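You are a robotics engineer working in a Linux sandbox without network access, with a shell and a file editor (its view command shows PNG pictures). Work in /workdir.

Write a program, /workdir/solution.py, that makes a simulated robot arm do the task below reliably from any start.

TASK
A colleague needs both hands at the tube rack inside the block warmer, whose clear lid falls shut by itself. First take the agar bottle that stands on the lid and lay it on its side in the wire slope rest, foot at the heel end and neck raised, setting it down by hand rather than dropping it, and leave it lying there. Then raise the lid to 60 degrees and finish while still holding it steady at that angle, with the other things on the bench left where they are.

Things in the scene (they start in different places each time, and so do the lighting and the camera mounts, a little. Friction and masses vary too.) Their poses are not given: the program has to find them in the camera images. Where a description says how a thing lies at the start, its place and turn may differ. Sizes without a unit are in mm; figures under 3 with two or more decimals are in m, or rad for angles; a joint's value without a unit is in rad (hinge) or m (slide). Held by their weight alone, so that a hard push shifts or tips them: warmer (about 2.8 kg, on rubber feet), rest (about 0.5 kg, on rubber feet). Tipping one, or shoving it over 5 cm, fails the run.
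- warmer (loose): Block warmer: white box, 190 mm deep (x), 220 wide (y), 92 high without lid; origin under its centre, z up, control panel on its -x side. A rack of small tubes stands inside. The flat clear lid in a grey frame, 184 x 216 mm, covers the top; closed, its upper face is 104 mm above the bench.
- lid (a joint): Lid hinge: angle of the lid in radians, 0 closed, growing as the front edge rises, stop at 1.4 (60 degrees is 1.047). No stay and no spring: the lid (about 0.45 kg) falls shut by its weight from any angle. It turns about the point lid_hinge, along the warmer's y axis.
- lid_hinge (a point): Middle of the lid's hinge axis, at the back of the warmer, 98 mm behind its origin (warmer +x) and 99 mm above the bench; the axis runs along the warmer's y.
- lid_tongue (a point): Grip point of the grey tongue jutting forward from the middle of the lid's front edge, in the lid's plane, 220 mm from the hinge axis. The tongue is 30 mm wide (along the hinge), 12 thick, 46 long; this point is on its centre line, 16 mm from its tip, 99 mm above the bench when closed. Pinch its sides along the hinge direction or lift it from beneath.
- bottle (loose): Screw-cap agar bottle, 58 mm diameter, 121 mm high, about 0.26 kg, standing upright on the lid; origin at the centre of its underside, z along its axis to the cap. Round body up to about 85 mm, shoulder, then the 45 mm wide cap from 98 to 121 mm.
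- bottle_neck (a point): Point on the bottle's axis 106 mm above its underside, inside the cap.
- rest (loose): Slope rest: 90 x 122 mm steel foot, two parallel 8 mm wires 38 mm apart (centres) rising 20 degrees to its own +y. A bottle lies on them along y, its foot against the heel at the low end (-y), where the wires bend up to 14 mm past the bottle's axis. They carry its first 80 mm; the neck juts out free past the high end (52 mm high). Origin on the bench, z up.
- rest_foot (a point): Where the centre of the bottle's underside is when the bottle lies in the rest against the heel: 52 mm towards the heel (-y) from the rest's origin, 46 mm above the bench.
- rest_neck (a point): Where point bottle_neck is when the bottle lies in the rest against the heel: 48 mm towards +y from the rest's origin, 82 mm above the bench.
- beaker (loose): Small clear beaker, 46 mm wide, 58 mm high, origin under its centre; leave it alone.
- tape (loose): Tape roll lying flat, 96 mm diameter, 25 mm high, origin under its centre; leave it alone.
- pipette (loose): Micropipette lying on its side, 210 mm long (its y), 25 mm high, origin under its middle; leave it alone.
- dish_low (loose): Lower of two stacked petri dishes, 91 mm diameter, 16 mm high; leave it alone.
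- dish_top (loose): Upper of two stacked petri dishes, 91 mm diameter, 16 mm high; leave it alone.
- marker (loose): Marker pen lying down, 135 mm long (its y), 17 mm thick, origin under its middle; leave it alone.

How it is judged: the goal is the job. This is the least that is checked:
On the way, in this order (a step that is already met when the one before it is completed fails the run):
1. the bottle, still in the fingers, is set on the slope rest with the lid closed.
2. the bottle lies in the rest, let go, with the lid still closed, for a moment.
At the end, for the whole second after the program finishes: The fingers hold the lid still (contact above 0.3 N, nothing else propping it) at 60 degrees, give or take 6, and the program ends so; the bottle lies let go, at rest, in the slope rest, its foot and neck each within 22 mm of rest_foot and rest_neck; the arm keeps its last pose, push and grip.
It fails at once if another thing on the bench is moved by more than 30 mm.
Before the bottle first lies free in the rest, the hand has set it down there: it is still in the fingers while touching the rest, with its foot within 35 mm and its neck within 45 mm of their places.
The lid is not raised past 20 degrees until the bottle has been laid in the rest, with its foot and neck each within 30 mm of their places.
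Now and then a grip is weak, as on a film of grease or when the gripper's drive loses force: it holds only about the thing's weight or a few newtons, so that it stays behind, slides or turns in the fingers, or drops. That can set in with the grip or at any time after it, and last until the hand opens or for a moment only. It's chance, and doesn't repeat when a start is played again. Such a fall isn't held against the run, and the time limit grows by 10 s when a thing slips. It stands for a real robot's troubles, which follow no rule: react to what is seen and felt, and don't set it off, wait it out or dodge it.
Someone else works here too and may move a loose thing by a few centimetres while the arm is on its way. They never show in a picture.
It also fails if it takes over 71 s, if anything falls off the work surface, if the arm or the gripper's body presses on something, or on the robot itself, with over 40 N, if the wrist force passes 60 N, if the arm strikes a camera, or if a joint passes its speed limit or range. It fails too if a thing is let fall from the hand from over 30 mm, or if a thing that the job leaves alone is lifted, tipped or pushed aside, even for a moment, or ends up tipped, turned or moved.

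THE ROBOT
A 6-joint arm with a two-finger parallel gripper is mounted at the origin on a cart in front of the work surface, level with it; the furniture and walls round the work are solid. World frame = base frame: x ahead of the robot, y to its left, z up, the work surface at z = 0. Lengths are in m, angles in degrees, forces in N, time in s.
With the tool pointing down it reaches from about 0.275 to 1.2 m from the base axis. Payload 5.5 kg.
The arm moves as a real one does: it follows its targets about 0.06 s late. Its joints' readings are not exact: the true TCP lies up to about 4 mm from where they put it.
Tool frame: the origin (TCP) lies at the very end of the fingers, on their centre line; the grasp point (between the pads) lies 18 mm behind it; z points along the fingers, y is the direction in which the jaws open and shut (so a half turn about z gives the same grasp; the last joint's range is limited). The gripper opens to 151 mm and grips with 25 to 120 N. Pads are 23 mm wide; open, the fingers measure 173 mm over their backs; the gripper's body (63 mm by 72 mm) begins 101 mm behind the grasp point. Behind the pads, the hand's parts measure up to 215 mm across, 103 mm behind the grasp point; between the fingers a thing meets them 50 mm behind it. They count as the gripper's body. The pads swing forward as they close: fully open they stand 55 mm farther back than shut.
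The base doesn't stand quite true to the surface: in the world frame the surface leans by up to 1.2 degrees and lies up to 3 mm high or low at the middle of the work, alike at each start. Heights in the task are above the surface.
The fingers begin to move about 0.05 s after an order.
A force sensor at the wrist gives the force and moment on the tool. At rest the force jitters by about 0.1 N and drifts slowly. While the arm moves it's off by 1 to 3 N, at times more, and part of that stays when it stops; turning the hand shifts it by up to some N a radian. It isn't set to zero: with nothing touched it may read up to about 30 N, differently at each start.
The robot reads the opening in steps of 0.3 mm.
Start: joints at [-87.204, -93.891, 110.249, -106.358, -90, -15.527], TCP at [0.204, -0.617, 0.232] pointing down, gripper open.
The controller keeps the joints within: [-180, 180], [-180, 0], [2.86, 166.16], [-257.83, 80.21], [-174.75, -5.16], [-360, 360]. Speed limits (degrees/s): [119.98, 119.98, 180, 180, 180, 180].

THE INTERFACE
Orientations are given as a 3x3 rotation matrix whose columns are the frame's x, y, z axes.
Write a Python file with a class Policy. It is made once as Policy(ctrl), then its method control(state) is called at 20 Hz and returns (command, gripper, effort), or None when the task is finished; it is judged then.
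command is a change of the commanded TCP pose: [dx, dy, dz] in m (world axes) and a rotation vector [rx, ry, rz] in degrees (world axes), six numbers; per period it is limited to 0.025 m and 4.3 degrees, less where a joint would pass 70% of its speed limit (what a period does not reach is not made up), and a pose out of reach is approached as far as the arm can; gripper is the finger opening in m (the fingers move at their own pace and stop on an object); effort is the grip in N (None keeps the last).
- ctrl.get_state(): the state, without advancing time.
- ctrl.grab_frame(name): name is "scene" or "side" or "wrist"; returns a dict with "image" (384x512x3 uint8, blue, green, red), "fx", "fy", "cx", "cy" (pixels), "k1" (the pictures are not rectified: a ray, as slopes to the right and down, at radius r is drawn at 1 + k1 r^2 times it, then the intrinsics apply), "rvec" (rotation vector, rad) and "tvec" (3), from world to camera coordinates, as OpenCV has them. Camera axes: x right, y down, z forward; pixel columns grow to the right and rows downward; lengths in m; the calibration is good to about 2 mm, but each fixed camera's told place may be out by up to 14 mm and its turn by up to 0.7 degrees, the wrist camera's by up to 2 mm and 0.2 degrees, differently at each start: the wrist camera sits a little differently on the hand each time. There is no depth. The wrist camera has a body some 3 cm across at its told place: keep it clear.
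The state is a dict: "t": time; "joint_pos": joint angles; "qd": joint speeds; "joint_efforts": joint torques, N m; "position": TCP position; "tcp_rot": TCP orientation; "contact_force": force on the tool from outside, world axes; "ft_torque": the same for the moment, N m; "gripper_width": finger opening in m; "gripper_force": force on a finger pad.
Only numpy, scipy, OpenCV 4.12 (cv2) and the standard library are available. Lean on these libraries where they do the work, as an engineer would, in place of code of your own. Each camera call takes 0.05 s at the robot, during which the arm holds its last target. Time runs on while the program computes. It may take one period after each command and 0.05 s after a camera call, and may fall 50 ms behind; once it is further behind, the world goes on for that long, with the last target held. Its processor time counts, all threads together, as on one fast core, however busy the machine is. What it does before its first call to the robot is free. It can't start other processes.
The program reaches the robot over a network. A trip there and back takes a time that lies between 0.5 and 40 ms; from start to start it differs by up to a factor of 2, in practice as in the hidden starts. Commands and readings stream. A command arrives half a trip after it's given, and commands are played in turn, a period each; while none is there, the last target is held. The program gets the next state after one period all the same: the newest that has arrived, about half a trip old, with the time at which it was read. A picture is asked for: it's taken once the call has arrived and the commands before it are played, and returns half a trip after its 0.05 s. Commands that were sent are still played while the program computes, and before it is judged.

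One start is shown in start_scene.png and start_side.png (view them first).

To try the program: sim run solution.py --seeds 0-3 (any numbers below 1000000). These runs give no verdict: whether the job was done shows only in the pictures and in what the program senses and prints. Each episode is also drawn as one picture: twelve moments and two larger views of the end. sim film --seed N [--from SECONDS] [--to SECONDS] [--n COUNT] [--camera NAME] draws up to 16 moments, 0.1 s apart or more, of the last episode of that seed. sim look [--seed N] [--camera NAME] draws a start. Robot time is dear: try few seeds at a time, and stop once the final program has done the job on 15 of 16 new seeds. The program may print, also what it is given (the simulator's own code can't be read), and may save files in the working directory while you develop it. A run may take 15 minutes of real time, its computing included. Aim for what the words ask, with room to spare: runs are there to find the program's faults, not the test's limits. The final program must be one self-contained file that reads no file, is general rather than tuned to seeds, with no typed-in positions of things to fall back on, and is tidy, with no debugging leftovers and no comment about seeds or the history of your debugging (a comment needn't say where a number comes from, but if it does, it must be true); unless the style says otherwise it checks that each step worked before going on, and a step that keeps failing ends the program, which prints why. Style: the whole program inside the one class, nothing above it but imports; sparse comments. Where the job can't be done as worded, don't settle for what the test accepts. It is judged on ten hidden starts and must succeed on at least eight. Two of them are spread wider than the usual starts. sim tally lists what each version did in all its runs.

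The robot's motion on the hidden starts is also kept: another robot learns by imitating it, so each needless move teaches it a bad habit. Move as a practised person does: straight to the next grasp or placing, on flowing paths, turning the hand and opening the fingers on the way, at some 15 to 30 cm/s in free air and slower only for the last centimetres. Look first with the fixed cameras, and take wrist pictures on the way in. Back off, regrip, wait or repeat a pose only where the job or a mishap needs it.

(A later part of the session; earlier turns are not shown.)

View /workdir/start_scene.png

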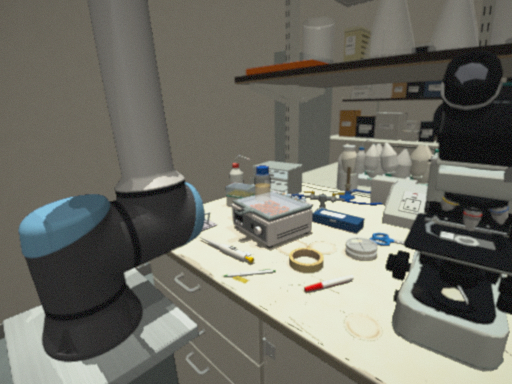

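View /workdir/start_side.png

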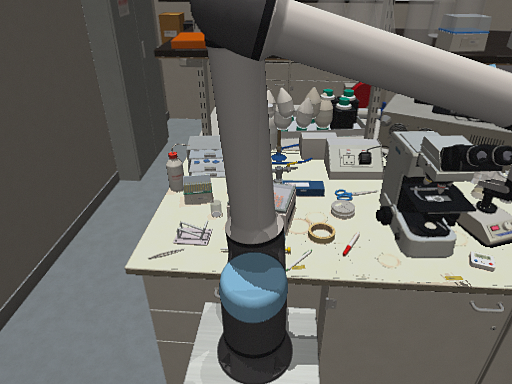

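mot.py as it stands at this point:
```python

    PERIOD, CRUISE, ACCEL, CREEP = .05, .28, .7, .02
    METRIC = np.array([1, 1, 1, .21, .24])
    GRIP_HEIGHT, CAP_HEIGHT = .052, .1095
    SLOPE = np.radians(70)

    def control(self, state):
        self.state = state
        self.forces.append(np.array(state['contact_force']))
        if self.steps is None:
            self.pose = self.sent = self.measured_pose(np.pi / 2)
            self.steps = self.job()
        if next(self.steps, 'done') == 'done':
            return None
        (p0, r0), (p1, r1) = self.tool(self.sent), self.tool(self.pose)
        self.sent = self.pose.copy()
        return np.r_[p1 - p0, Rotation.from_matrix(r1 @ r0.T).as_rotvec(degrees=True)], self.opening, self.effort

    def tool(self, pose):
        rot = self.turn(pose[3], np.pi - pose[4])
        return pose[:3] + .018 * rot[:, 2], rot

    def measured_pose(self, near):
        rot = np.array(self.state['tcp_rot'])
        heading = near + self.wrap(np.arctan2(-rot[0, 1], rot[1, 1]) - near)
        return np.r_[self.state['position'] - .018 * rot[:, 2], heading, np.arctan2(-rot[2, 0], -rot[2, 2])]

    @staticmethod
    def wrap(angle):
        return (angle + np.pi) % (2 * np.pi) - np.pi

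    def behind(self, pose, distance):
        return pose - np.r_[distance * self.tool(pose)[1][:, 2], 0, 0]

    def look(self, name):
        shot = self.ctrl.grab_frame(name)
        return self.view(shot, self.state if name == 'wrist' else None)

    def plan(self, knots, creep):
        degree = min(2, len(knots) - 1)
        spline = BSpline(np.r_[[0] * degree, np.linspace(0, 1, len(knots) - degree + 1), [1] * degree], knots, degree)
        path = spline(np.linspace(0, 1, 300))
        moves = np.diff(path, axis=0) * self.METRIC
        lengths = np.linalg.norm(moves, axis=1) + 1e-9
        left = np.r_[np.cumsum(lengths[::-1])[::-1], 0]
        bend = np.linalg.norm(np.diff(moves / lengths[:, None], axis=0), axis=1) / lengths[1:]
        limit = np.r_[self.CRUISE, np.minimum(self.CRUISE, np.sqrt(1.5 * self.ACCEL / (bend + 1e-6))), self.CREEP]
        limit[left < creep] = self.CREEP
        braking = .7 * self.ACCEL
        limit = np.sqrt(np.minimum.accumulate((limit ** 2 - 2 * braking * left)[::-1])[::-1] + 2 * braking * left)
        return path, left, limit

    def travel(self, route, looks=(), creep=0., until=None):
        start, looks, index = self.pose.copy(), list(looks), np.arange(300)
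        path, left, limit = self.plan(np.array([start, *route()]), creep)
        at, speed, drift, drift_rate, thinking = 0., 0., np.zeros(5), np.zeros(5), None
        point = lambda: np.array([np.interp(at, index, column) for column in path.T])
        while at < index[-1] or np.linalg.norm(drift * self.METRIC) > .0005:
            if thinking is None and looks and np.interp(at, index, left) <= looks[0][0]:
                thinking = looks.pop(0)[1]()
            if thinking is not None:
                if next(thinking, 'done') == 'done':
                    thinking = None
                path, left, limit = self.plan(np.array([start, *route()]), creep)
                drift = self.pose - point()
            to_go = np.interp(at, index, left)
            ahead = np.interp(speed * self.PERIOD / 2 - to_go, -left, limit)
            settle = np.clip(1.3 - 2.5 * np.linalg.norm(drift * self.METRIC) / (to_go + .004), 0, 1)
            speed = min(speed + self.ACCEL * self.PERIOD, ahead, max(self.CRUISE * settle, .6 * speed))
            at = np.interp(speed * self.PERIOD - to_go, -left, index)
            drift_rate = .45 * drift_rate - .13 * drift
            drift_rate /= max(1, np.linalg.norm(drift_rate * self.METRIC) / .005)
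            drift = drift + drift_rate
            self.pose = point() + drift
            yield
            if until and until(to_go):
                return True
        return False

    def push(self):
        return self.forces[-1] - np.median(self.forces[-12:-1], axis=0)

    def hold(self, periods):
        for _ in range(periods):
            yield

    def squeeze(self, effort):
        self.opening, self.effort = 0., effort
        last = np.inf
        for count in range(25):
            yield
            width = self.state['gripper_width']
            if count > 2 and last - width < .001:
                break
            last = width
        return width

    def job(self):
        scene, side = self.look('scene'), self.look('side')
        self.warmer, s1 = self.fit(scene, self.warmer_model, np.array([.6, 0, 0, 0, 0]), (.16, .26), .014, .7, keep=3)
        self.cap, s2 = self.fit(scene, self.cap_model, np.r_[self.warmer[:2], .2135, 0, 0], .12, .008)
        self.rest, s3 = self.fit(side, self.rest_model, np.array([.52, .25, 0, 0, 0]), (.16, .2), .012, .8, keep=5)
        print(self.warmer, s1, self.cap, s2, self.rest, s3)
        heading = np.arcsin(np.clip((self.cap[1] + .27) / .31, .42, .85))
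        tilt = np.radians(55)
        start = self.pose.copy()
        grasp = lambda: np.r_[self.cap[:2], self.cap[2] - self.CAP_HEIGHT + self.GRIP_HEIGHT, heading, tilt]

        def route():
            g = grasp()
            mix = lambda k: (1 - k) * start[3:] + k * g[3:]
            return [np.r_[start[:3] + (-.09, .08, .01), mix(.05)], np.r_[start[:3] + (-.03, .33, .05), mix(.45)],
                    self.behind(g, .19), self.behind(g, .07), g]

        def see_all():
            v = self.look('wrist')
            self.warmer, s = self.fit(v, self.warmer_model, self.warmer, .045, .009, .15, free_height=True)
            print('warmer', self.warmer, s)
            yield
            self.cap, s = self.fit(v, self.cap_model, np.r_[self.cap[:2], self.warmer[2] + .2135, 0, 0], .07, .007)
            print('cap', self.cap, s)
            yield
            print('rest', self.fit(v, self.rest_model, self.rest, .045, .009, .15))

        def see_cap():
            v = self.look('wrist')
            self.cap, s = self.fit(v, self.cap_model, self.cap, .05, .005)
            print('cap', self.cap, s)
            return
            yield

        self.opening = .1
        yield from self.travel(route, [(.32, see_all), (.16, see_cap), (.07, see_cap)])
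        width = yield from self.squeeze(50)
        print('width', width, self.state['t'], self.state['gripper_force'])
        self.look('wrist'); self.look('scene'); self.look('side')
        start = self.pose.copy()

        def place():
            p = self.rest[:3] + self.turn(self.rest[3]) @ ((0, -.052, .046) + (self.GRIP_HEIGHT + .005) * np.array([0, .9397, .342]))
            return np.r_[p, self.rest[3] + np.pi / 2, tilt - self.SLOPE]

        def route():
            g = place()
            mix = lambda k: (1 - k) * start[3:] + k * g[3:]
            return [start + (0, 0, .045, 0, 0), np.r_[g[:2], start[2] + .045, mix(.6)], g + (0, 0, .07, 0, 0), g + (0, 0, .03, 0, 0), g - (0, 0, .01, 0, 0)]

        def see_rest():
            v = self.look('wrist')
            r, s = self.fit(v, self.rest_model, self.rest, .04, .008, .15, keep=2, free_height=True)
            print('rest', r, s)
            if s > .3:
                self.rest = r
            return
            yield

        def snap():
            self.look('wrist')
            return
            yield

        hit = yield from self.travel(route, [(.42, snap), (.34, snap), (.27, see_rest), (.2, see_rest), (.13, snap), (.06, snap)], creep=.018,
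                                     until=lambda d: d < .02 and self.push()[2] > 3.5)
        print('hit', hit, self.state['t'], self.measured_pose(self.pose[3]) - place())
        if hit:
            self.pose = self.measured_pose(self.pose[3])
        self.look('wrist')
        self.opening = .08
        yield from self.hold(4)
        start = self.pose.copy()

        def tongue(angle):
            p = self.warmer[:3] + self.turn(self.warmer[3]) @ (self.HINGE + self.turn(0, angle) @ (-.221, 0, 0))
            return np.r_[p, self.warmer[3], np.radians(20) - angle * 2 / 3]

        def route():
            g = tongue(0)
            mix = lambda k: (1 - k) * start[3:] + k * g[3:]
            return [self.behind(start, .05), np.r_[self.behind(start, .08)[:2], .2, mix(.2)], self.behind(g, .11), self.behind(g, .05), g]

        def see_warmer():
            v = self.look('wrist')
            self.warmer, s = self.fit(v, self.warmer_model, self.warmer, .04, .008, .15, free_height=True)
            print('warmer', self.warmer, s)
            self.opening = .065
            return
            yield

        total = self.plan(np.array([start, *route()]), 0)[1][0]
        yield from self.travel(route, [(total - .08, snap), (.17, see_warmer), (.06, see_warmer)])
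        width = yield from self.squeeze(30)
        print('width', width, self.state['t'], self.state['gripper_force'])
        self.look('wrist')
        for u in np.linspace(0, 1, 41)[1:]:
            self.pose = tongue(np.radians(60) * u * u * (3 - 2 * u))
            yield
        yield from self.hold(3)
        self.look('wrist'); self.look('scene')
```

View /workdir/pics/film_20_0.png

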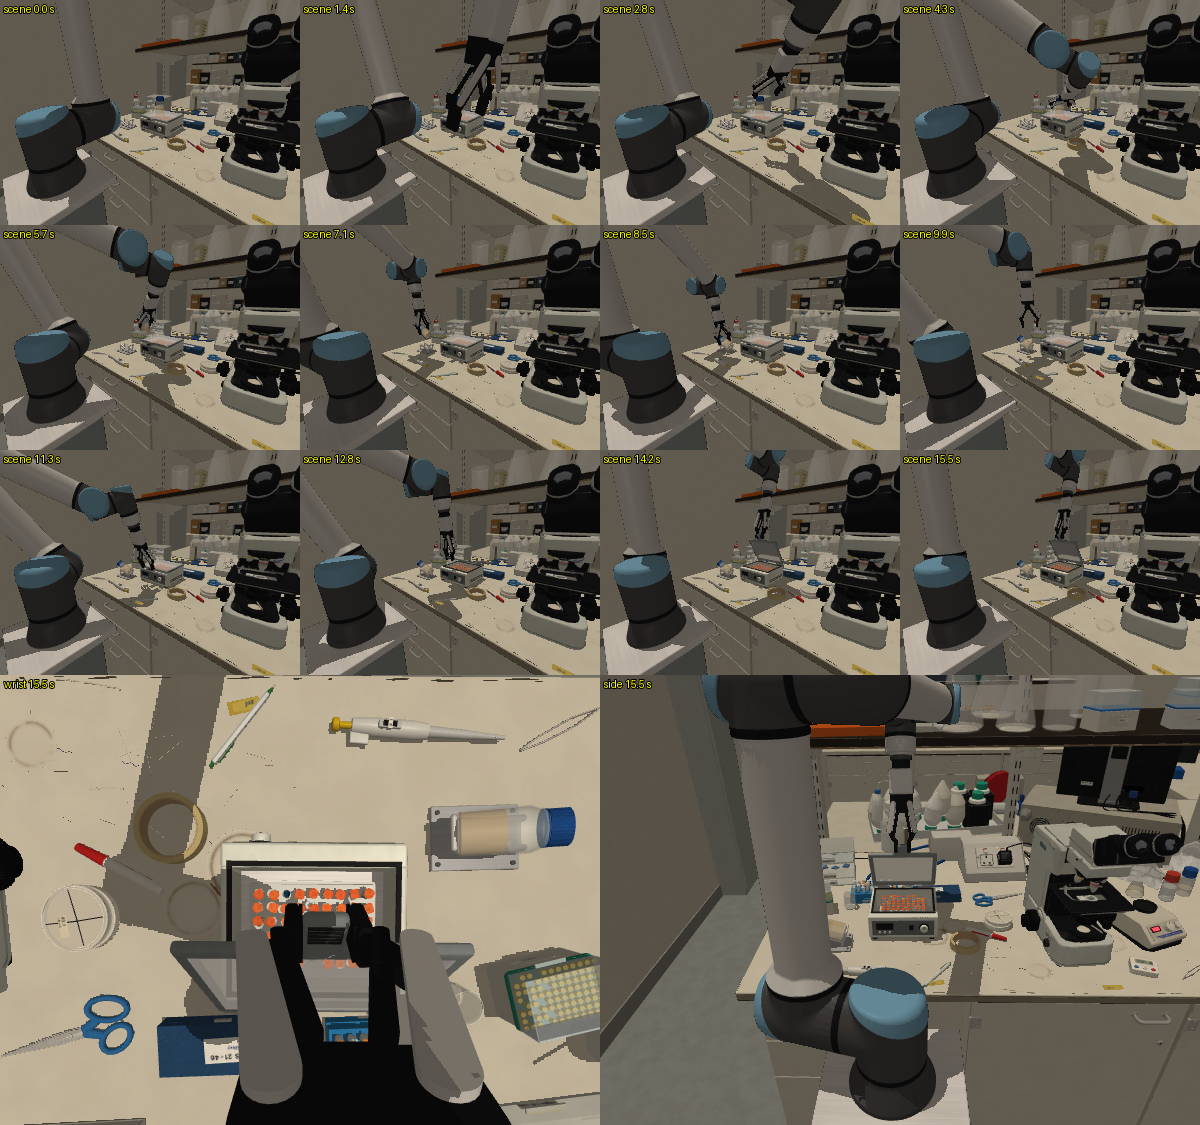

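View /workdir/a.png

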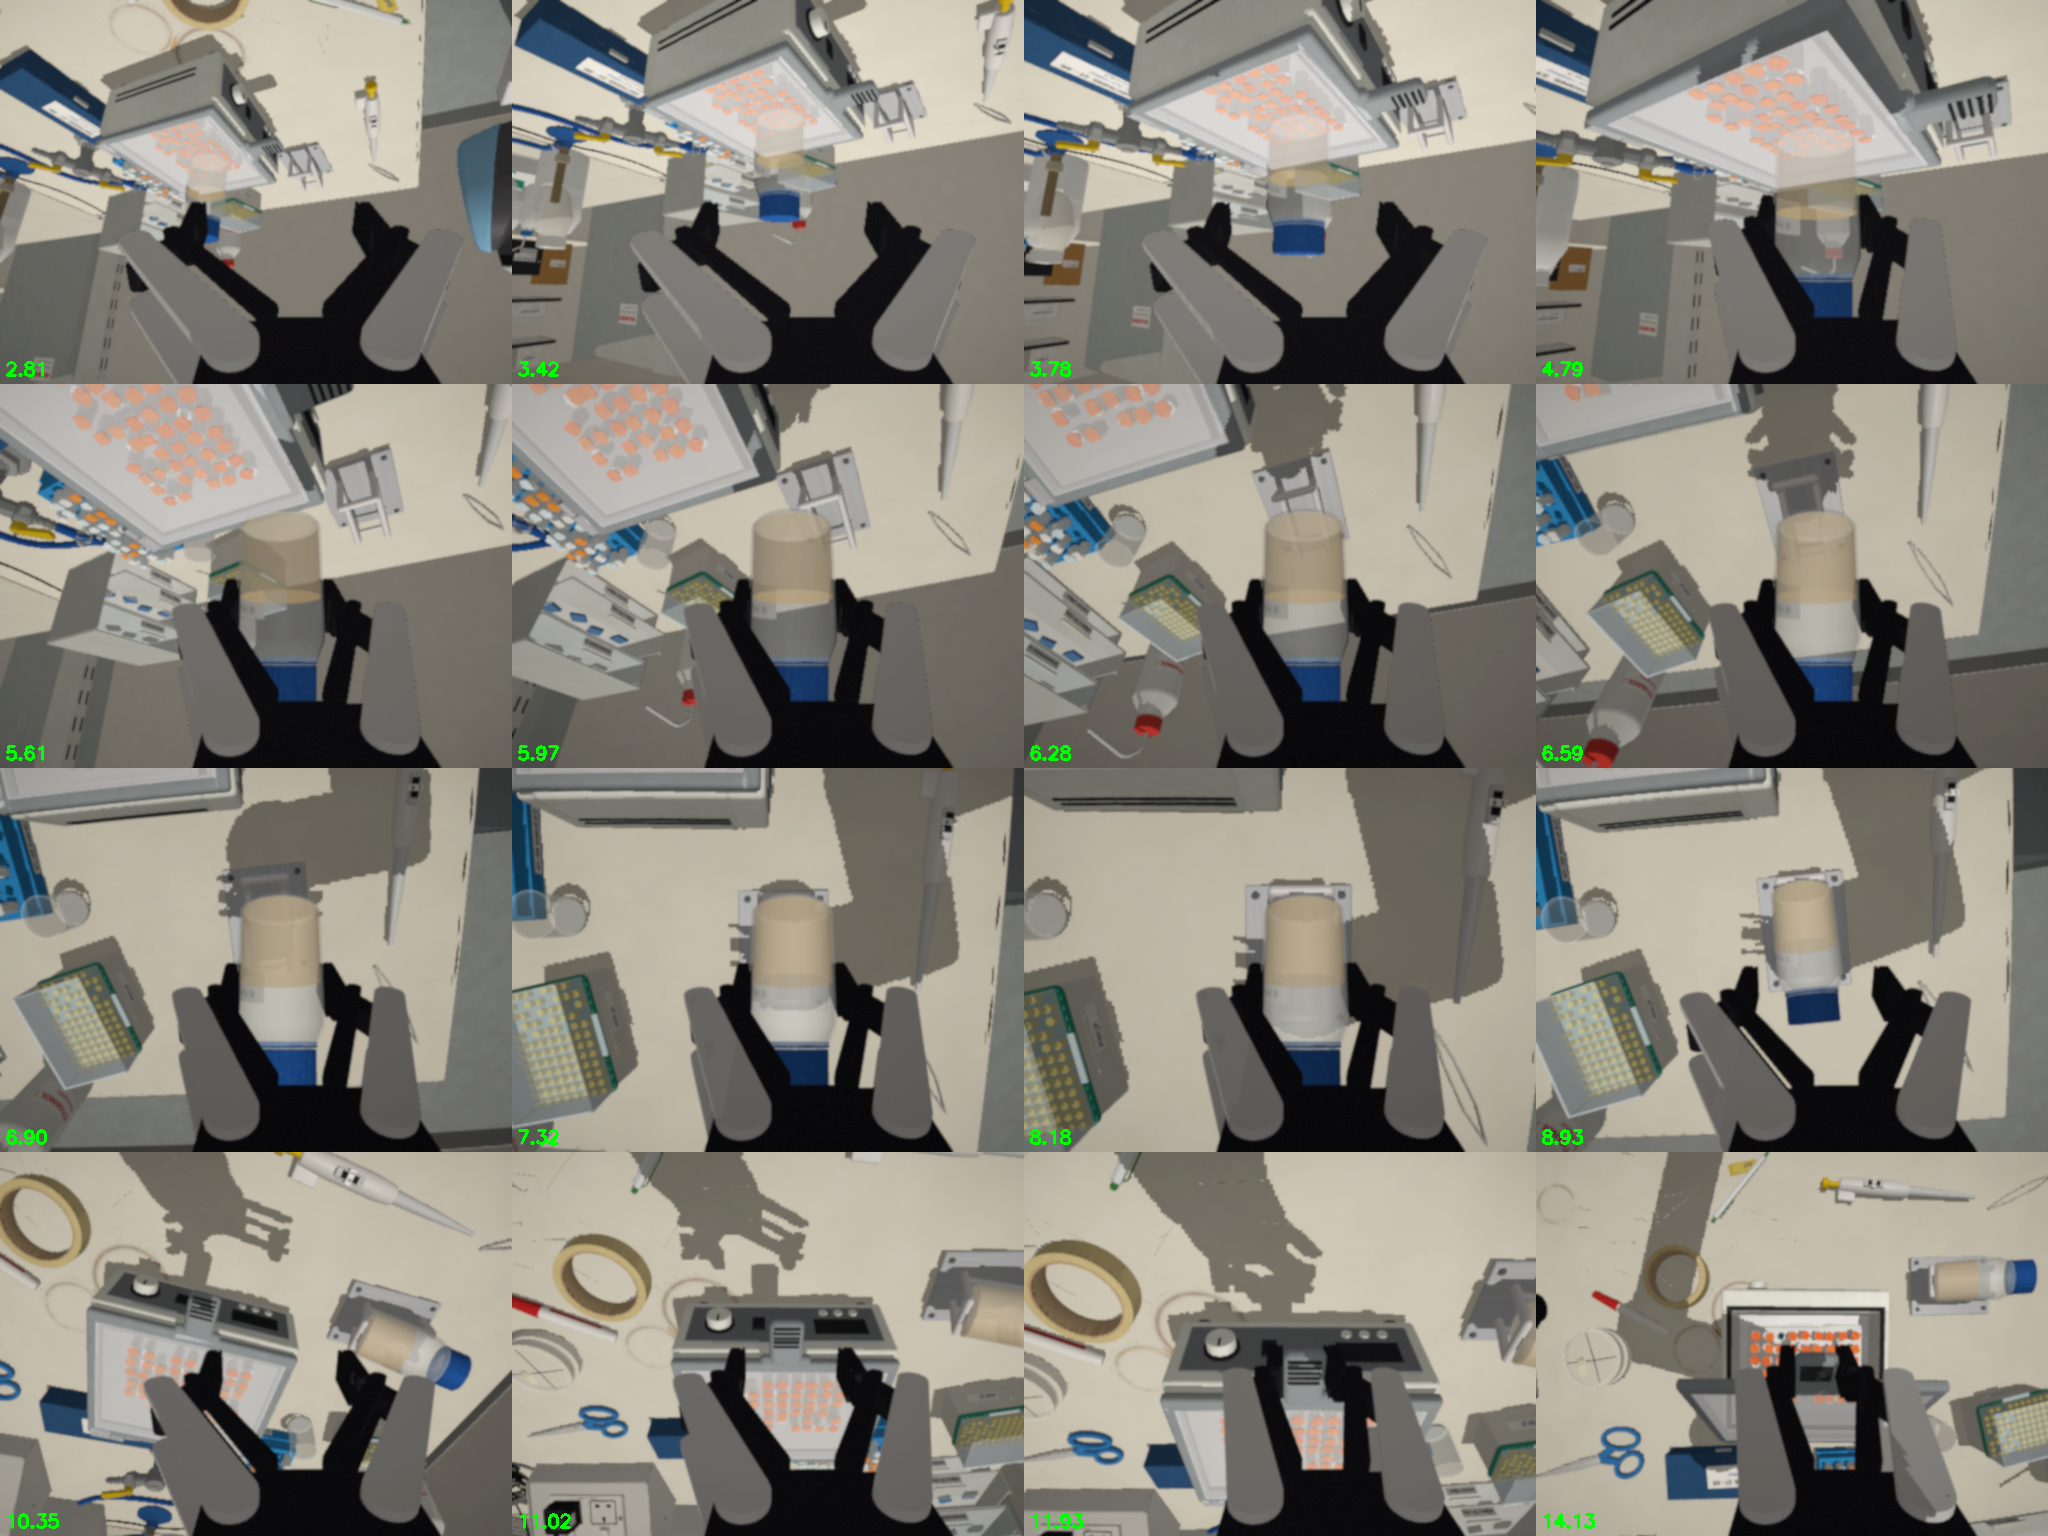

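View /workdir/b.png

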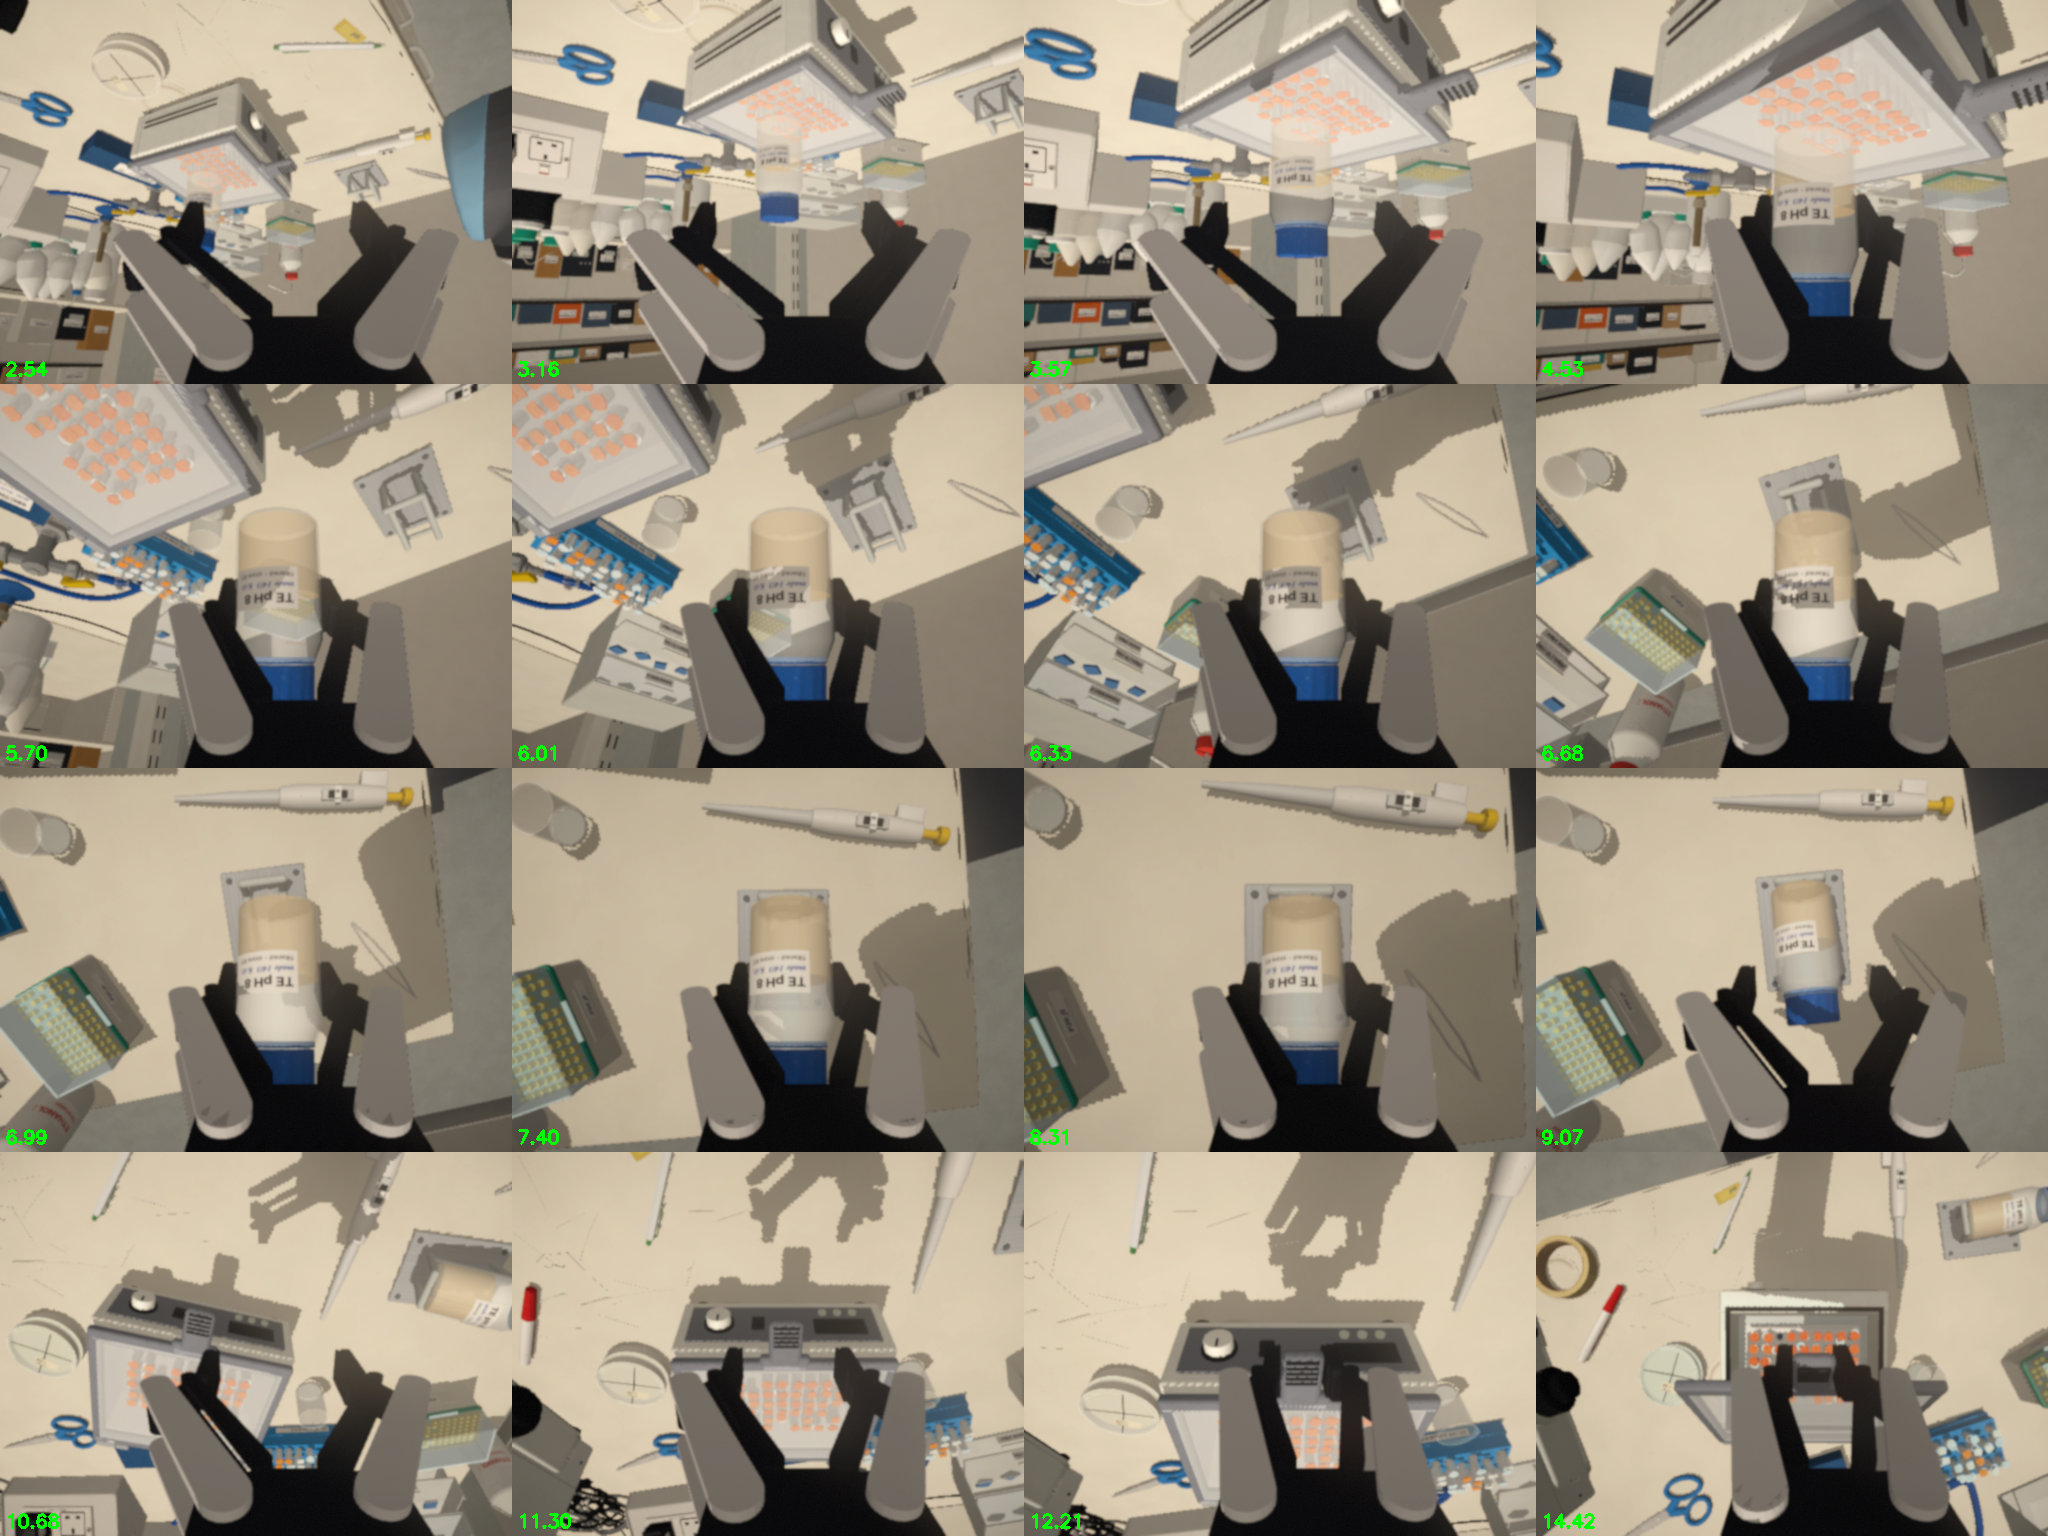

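```bash
cd /workdir; python3 - <<'E'
m=open('mot.py').read()
m=m.replace("[(.42, snap), (.34, snap), (.27, see_rest), (.2, see_rest), (.13, snap), (.06, snap)]","[(total - .025, snap), (total - .12, see_rest), (.27, see_rest), (.13, snap), (.04, snap)]")
m=m.replace("        hit = yield from","        total = self.plan(np.array([start, *route()]), 0)[1][0]\n        hit = yield from")
open('mot.py','w').write(m)
E
cat vis.py mot.py wrap.py > dev.py; time sim run dev.py --seeds 2,3,5-10 | cut -c1-200
```

```text
seed 2: stopped at 7.99 s: the force at the wrist passed 60 N (7.99 s, 0.11 s of it while the program computed)
  peaks (forces smoothed over 0.04 s; joint_speed as a share of its limit): {'wrist_N': 69.35, 'joint_speed': 0.47}; upsets: ['rest was moved 19 mm at 6.8 s']
  printed:
    [ 0.5533 -0.0225  0.     -0.4113  0.    ] 0.43540917502509224 [0.5931 0.0065 0.2135 0.     0.    ] 0.667654173714774 [0.4765 0.2966 0.     0.1201 0.    ] 0.39015272685459684
    warmer [ 0.5574 -0.0246  0.005  -0.3839  0.    ] 0.38878605651272813
    cap [ 0.5147 -0.0719  0.2185  0.      0.    ] -0.0
    rest (array([0.4548, 0.2966, 0.    , 0.1169, 0.    ]), np.float64(0.31237006187438965))
    cap [0.5922 0.0001 0.2185 0.     0.    ] 0.5003040518079486
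    cap [ 0.5883 -0.0139  0.2185  0.      0.    ] 0.3405635356903076
    width 0.052310999999999996 5.125 50.90305424579128
    rest [0.4505 0.2824 0.0037 0.1377 0.    ] 0.4379503389650934
    rest [0.4513 0.282  0.0042 0.1314 0.    ] 0.3659497195015604
seed 3: ran (16.36 s, 0.12 s of it while the program computed)
  peaks (forces smoothed over 0.04 s; joint_speed as a share of its limit): {'wrist_N': 14.08, 'joint_speed': 0.43}; upsets: ['rest was moved 25 mm at 6.2 s']
  printed:
    [ 0.55   -0.0662  0.     -0.158   0.    ] 0.4161458545260959 [ 0.5594 -0.0885  0.2135  0.      0.    ] 0.6168738092694964 [ 0.542   0.3272  0.     -0.1478  0.    ] 0.4252519266945975
    warmer [ 0.5553 -0.0625  0.0041 -0.1462  0.    ] 0.32421365450353395
    cap [ 0.4846 -0.1332  0.2176  0.      0.    ] 0.08822909423283169
    rest (array([0.5227, 0.3422, 0.    , 0.0848, 0.    ]), np.float64(0.3061029169190887))
    cap [ 0.568  -0.0867  0.2176  0.      0.    ] 0.5626155989510673
    cap [ 0.5654 -0.0893  0.2176  0.      0.    ] 0.431145225252424
    width 0.054943 4.9083 52.145769756753
    rest [ 0.5322  0.3324  0.001  -0.1437  0.    ] 0.4442367738869518
    rest [ 0.5189  0.3531  0.0009 -0.1304  0.    ] 0.3525582289483081
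    hit True 8.5333 [ 0.0002 -0.0001  0.0039 -0.     -0.0002]
    warmer [ 0.5534 -0.0647  0.003  -0.1466  0.    ] 0.3800555005230433
    warmer [ 0.5537 -0.0646  0.0015 -0.1497  0.    ] 0.36693453552196675
    width 0.028952 12.7333 29.604638814926147
    saved 346849_17953 slow [(0.0, 437), (2.5, 84), (3.1, 77), (4.9, 133), (5.8, 105), (6.8, 70), (11.2, 91), (11.9, 68), (14.9, 67)]
seed 5: stopped at 8.04 s: the force at the wrist passed 60 N (8.04 s, 0.1 s of it while the program computed)
  peaks (forces smoothed over 0.04 s; joint_speed as a share of its limit): {'wrist_N': 67.64, 'joint_speed': 0.44}
  printed:
    [ 0.5551 -0.1336  0.      0.0281  0.    ] 0.4852546585930718 [ 0.5932 -0.1319  0.2135  0.      0.    ] 0.5382216317313058 [ 0.513   0.363   0.     -0.1767  0.    ] 0.4222629410879953
    warmer [ 0.5501 -0.1324  0.0034  0.0317  0.    ] 0.437712437060044
    cap [ 0.5832 -0.1391  0.2169  0.      0.    ] 0.4117570604596819
    rest (array([ 0.5031,  0.3658,  0.    , -0.1609,  0.    ]), np.float64(0.3086390524917508))
    cap [ 0.5796 -0.1409  0.2169  0.      0.    ] 0.4215977532523019
    cap [ 0.5741 -0.1385  0.2169  0.      0.    ] 0.2984544890267508
    width 0.053298 4.5167 51.66373547293688
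    rest [ 0.4996  0.3549  0.0008 -0.1497  0.    ] 0.24084169151403886
    rest [ 0.5001  0.3551 -0.0002 -0.1566  0.    ] 0.35677828572674425
seed 6: ran (16.47 s, 0.07 s of it while the program computed)
  peaks (forces smoothed over 0.04 s; joint_speed as a share of its limit): {'wrist_N': 12.96, 'joint_speed': 0.38}
  printed:
    [ 0.5979 -0.0053  0.     -0.1592  0.    ] 0.3647562132941352 [ 0.6388 -0.0119  0.2135  0.      0.    ] 0.5784359659467425 [0.5744 0.3063 0.     0.5235 0.    ] 0.4296605246407645
    warmer [ 0.5761 -0.0267  0.0039 -0.1751  0.    ] 0.39897799602675926
    cap [ 0.5604 -0.0903  0.2174  0.      0.    ] -0.0
    rest (array([0.5448, 0.3111, 0.    , 0.5269, 0.    ]), np.float64(0.2620015825544085))
    cap [ 0.598  -0.0436  0.2174  0.      0.    ] 0.5384337220873151
    cap [ 0.6014 -0.0383  0.2174  0.      0.    ] 0.4410923889705113
    width 0.055271999999999995 4.8667 51.86642752654734
    rest [0.5433 0.2997 0.0017 0.5451 0.    ] 0.3437035905308008
    rest [0.5438 0.297  0.0038 0.5494 0.    ] 0.27303577692517733
    hit True 8.6 [-0.0001 -0.0001 -0.0014  0.0001  0.0001]
    warmer [ 0.5743 -0.0274  0.0032 -0.1545  0.    ] 0.4285902483829931
    warmer [ 0.5749 -0.0271  0.0024 -0.1548  0.    ] 0.36679137963185304
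    width 0.028952 12.85 29.40265953540802
    saved 341728_17958 slow [(0.0, 569), (2.7, 60), (3.9, 66), (4.9, 118), (5.8, 102), (11.3, 97), (11.9, 70)]
seed 7: stopped at 7.97 s: the force at the wrist passed 60 N (7.97 s, 0.08 s of it while the program computed)
  peaks (forces smoothed over 0.04 s; joint_speed as a share of its limit): {'wrist_N': 61.26, 'joint_speed': 0.41}
  printed:
    [0.605  0.072  0.     0.0948 0.    ] 0.44773101806640625 [0.6301 0.1386 0.2135 0.     0.    ] 0.4939655917031424 [0.4795 0.3842 0.     0.0422 0.    ] 0.37318495341709684
    warmer [0.6061 0.079  0.0051 0.1263 0.    ] 0.3459887156073277
    cap [0.6301 0.1396 0.2186 0.     0.    ] 0.5000956754506745
    rest (array([0.4808, 0.3829, 0.    , 0.0321, 0.    ]), np.float64(0.38523612703595844))
    cap [0.6251 0.1335 0.2186 0.     0.    ] 0.5138875416346959
    cap [0.6259 0.1317 0.2186 0.     0.    ] 0.31637569836207796
    width 0.05428499999999999 5.025 52.72587409175685
    rest [0.4793 0.3692 0.0026 0.0535 0.    ] 0.4997179283603475
    rest [0.4793 0.3713 0.0019 0.0551 0.    ] 0.3886490892514482
    hit True 7.95 [ 0.0019 -0.0003  0.0112  0.0001 -0.0014]
seed 8: ran (15.29 s)
  peaks (forces smoothed over 0.04 s; joint_speed as a share of its limit): {'wrist_N': 14.36, 'joint_speed': 0.47}; upsets: ['rest was moved 16 mm at 6.2 s']
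  printed:
    [0.577  0.0045 0.     0.3501 0.    ] 0.42371005482143825 [ 0.6042 -0.0334  0.2135  0.      0.    ] 0.4009472983224051 [ 0.4961  0.2276  0.     -0.0883  0.    ] 0.3900411128997803
    warmer [0.5618 0.0087 0.0039 0.3444 0.    ] 0.39086754373385585
    cap [ 0.586  -0.0348  0.2174  0.      0.    ] 0.4304501799499097
    rest (array([ 0.5007,  0.2619,  0.    , -0.0859,  0.    ]), np.float64(0.2249022892543248))
    cap [ 0.5835 -0.0397  0.2174  0.      0.    ] 0.4390080656324114
    cap [ 0.5874 -0.0314  0.2174  0.      0.    ] 0.38070651463099886
    width 0.055601 4.5417 51.5266220442777
    rest [ 0.4954  0.252   0.0013 -0.0589  0.    ] 0.3601052209952635
    rest [ 0.495   0.2494  0.0014 -0.0572  0.    ] 0.3816117164493241
    hit True 7.925 [0.0002 0.0003 0.0007 0.0002 0.0007]
    warmer [0.5583 0.0035 0.0028 0.3468 0.    ] 0.40130460434902715
    warmer [0.5599 0.0045 0.0017 0.3445 0.    ] 0.33982131831599033
    width 0.028952 11.6667 30.839046835899353
    saved 360682_18019 slow [(0.0, 480), (2.6, 61), (3.5, 63), (4.5, 135), (5.4, 67), (6.1, 74), (10.1, 89), (10.8, 99), (13.9, 65)]
seed 9: stopped at 7.66 s: the force at the wrist passed 60 N (7.66 s, 0.13 s of it while the program computed)
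  peaks (forces smoothed over 0.04 s; joint_speed as a share of its limit): {'wrist_N': 61.91, 'joint_speed': 0.48}; upsets: ['rest was moved 22 mm at 6.6 s']
  printed:
    [0.5476 0.0101 0.     0.4546 0.    ] 0.40153371481070843 [0.5945 0.0334 0.2135 0.     0.    ] 0.6980173928397042 [ 0.4663  0.3468  0.     -0.2608  0.    ] 0.41527468817574636
    warmer [ 0.5359 -0.0146  0.0057  0.3924  0.    ] 0.3114726307548332
    cap [ 0.5612 -0.0002  0.2192  0.      0.    ] 0.26694800172533306
    rest (array([ 0.4841,  0.3466,  0.    , -0.2584,  0.    ]), np.float64(0.3384555067334856))
    cap [ 0.5484 -0.01    0.2192  0.      0.    ] 0.2730605261666434
    cap [ 0.5542 -0.0127  0.2192  0.      0.    ] 0.2000094481876918
    width 0.05263999999999999 4.7833 51.40874980017543
    rest [ 0.4812  0.336   0.0017 -0.2613  0.    ] 0.4314689410209234
    rest [ 0.4823  0.3356  0.0009 -0.2619  0.    ] 0.35613000016400387
seed 10: ran (16.62 s, 0.15 s of it while the program computed)
  peaks (forces smoothed over 0.04 s; joint_speed as a share of its limit): {'wrist_N': 16.15, 'joint_speed': 0.46}
  printed:
    [ 0.5624 -0.0865  0.     -0.2776  0.    ] 0.33185527059766984 [ 0.5766 -0.0906  0.2135  0.      0.    ] 0.4404330253601074 [0.4316 0.3525 0.     0.3641 0.    ] 0.37696538652692524
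    warmer [ 0.5411 -0.101   0.0037 -0.2635  0.    ] 0.34142481169521005
    cap [ 0.5324 -0.1199  0.2172  0.      0.    ] 0.4705888574773615
    rest (array([0.4318, 0.3449, 0.    , 0.3776, 0.    ]), np.float64(0.30511775633104804))
    cap [ 0.5313 -0.1182  0.2172  0.      0.    ] 0.5630391665867397
    cap [ 0.535  -0.1161  0.2172  0.      0.    ] 0.47356254713875906
    width 0.054943 4.4667 51.65428183593491
    rest [ 0.4284  0.3375 -0.0003  0.4086  0.    ] 0.3636994528903467
    rest [0.4298 0.3336 0.0012 0.3732 0.    ] 0.3414323642795984
    hit True 8.6 [-0.0002 -0.0001 -0.0016 -0.     -0.0002]
    warmer [ 0.5391 -0.104   0.0007 -0.255   0.    ] 0.4199445092356761
    warmer [ 0.5385 -0.1039  0.0018 -0.2551  0.    ] 0.37349392502182566
    width 0.028952 13.0083 28.764677345752716
    saved 352436_18019 slow [(0.0, 478), (2.6, 80), (3.5, 66), (4.5, 85), (5.3, 69), (6.7, 62), (11.4, 100), (12.1, 93)]
seed 2 drawn, picture: /workdir/pics/film_28_2.png
seed 3 drawn, picture: /workdir/pics/film_28_3.png
seed 5 drawn, picture: /workdir/pics/film_28_5.png
seed 6 drawn, picture: /workdir/pics/film_28_6.png
seed 7 drawn, picture: /workdir/pics/film_28_7.png
seed 8 drawn, picture: /workdir/pics/film_28_8.png
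seed 9 drawn, picture: /workdir/pics/film_28_9.png
seed 10 drawn, picture: /workdir/pics/film_28_10.png
8 run

real	2m37.072s
user	0m0.056s
sys	0m0.007s
```

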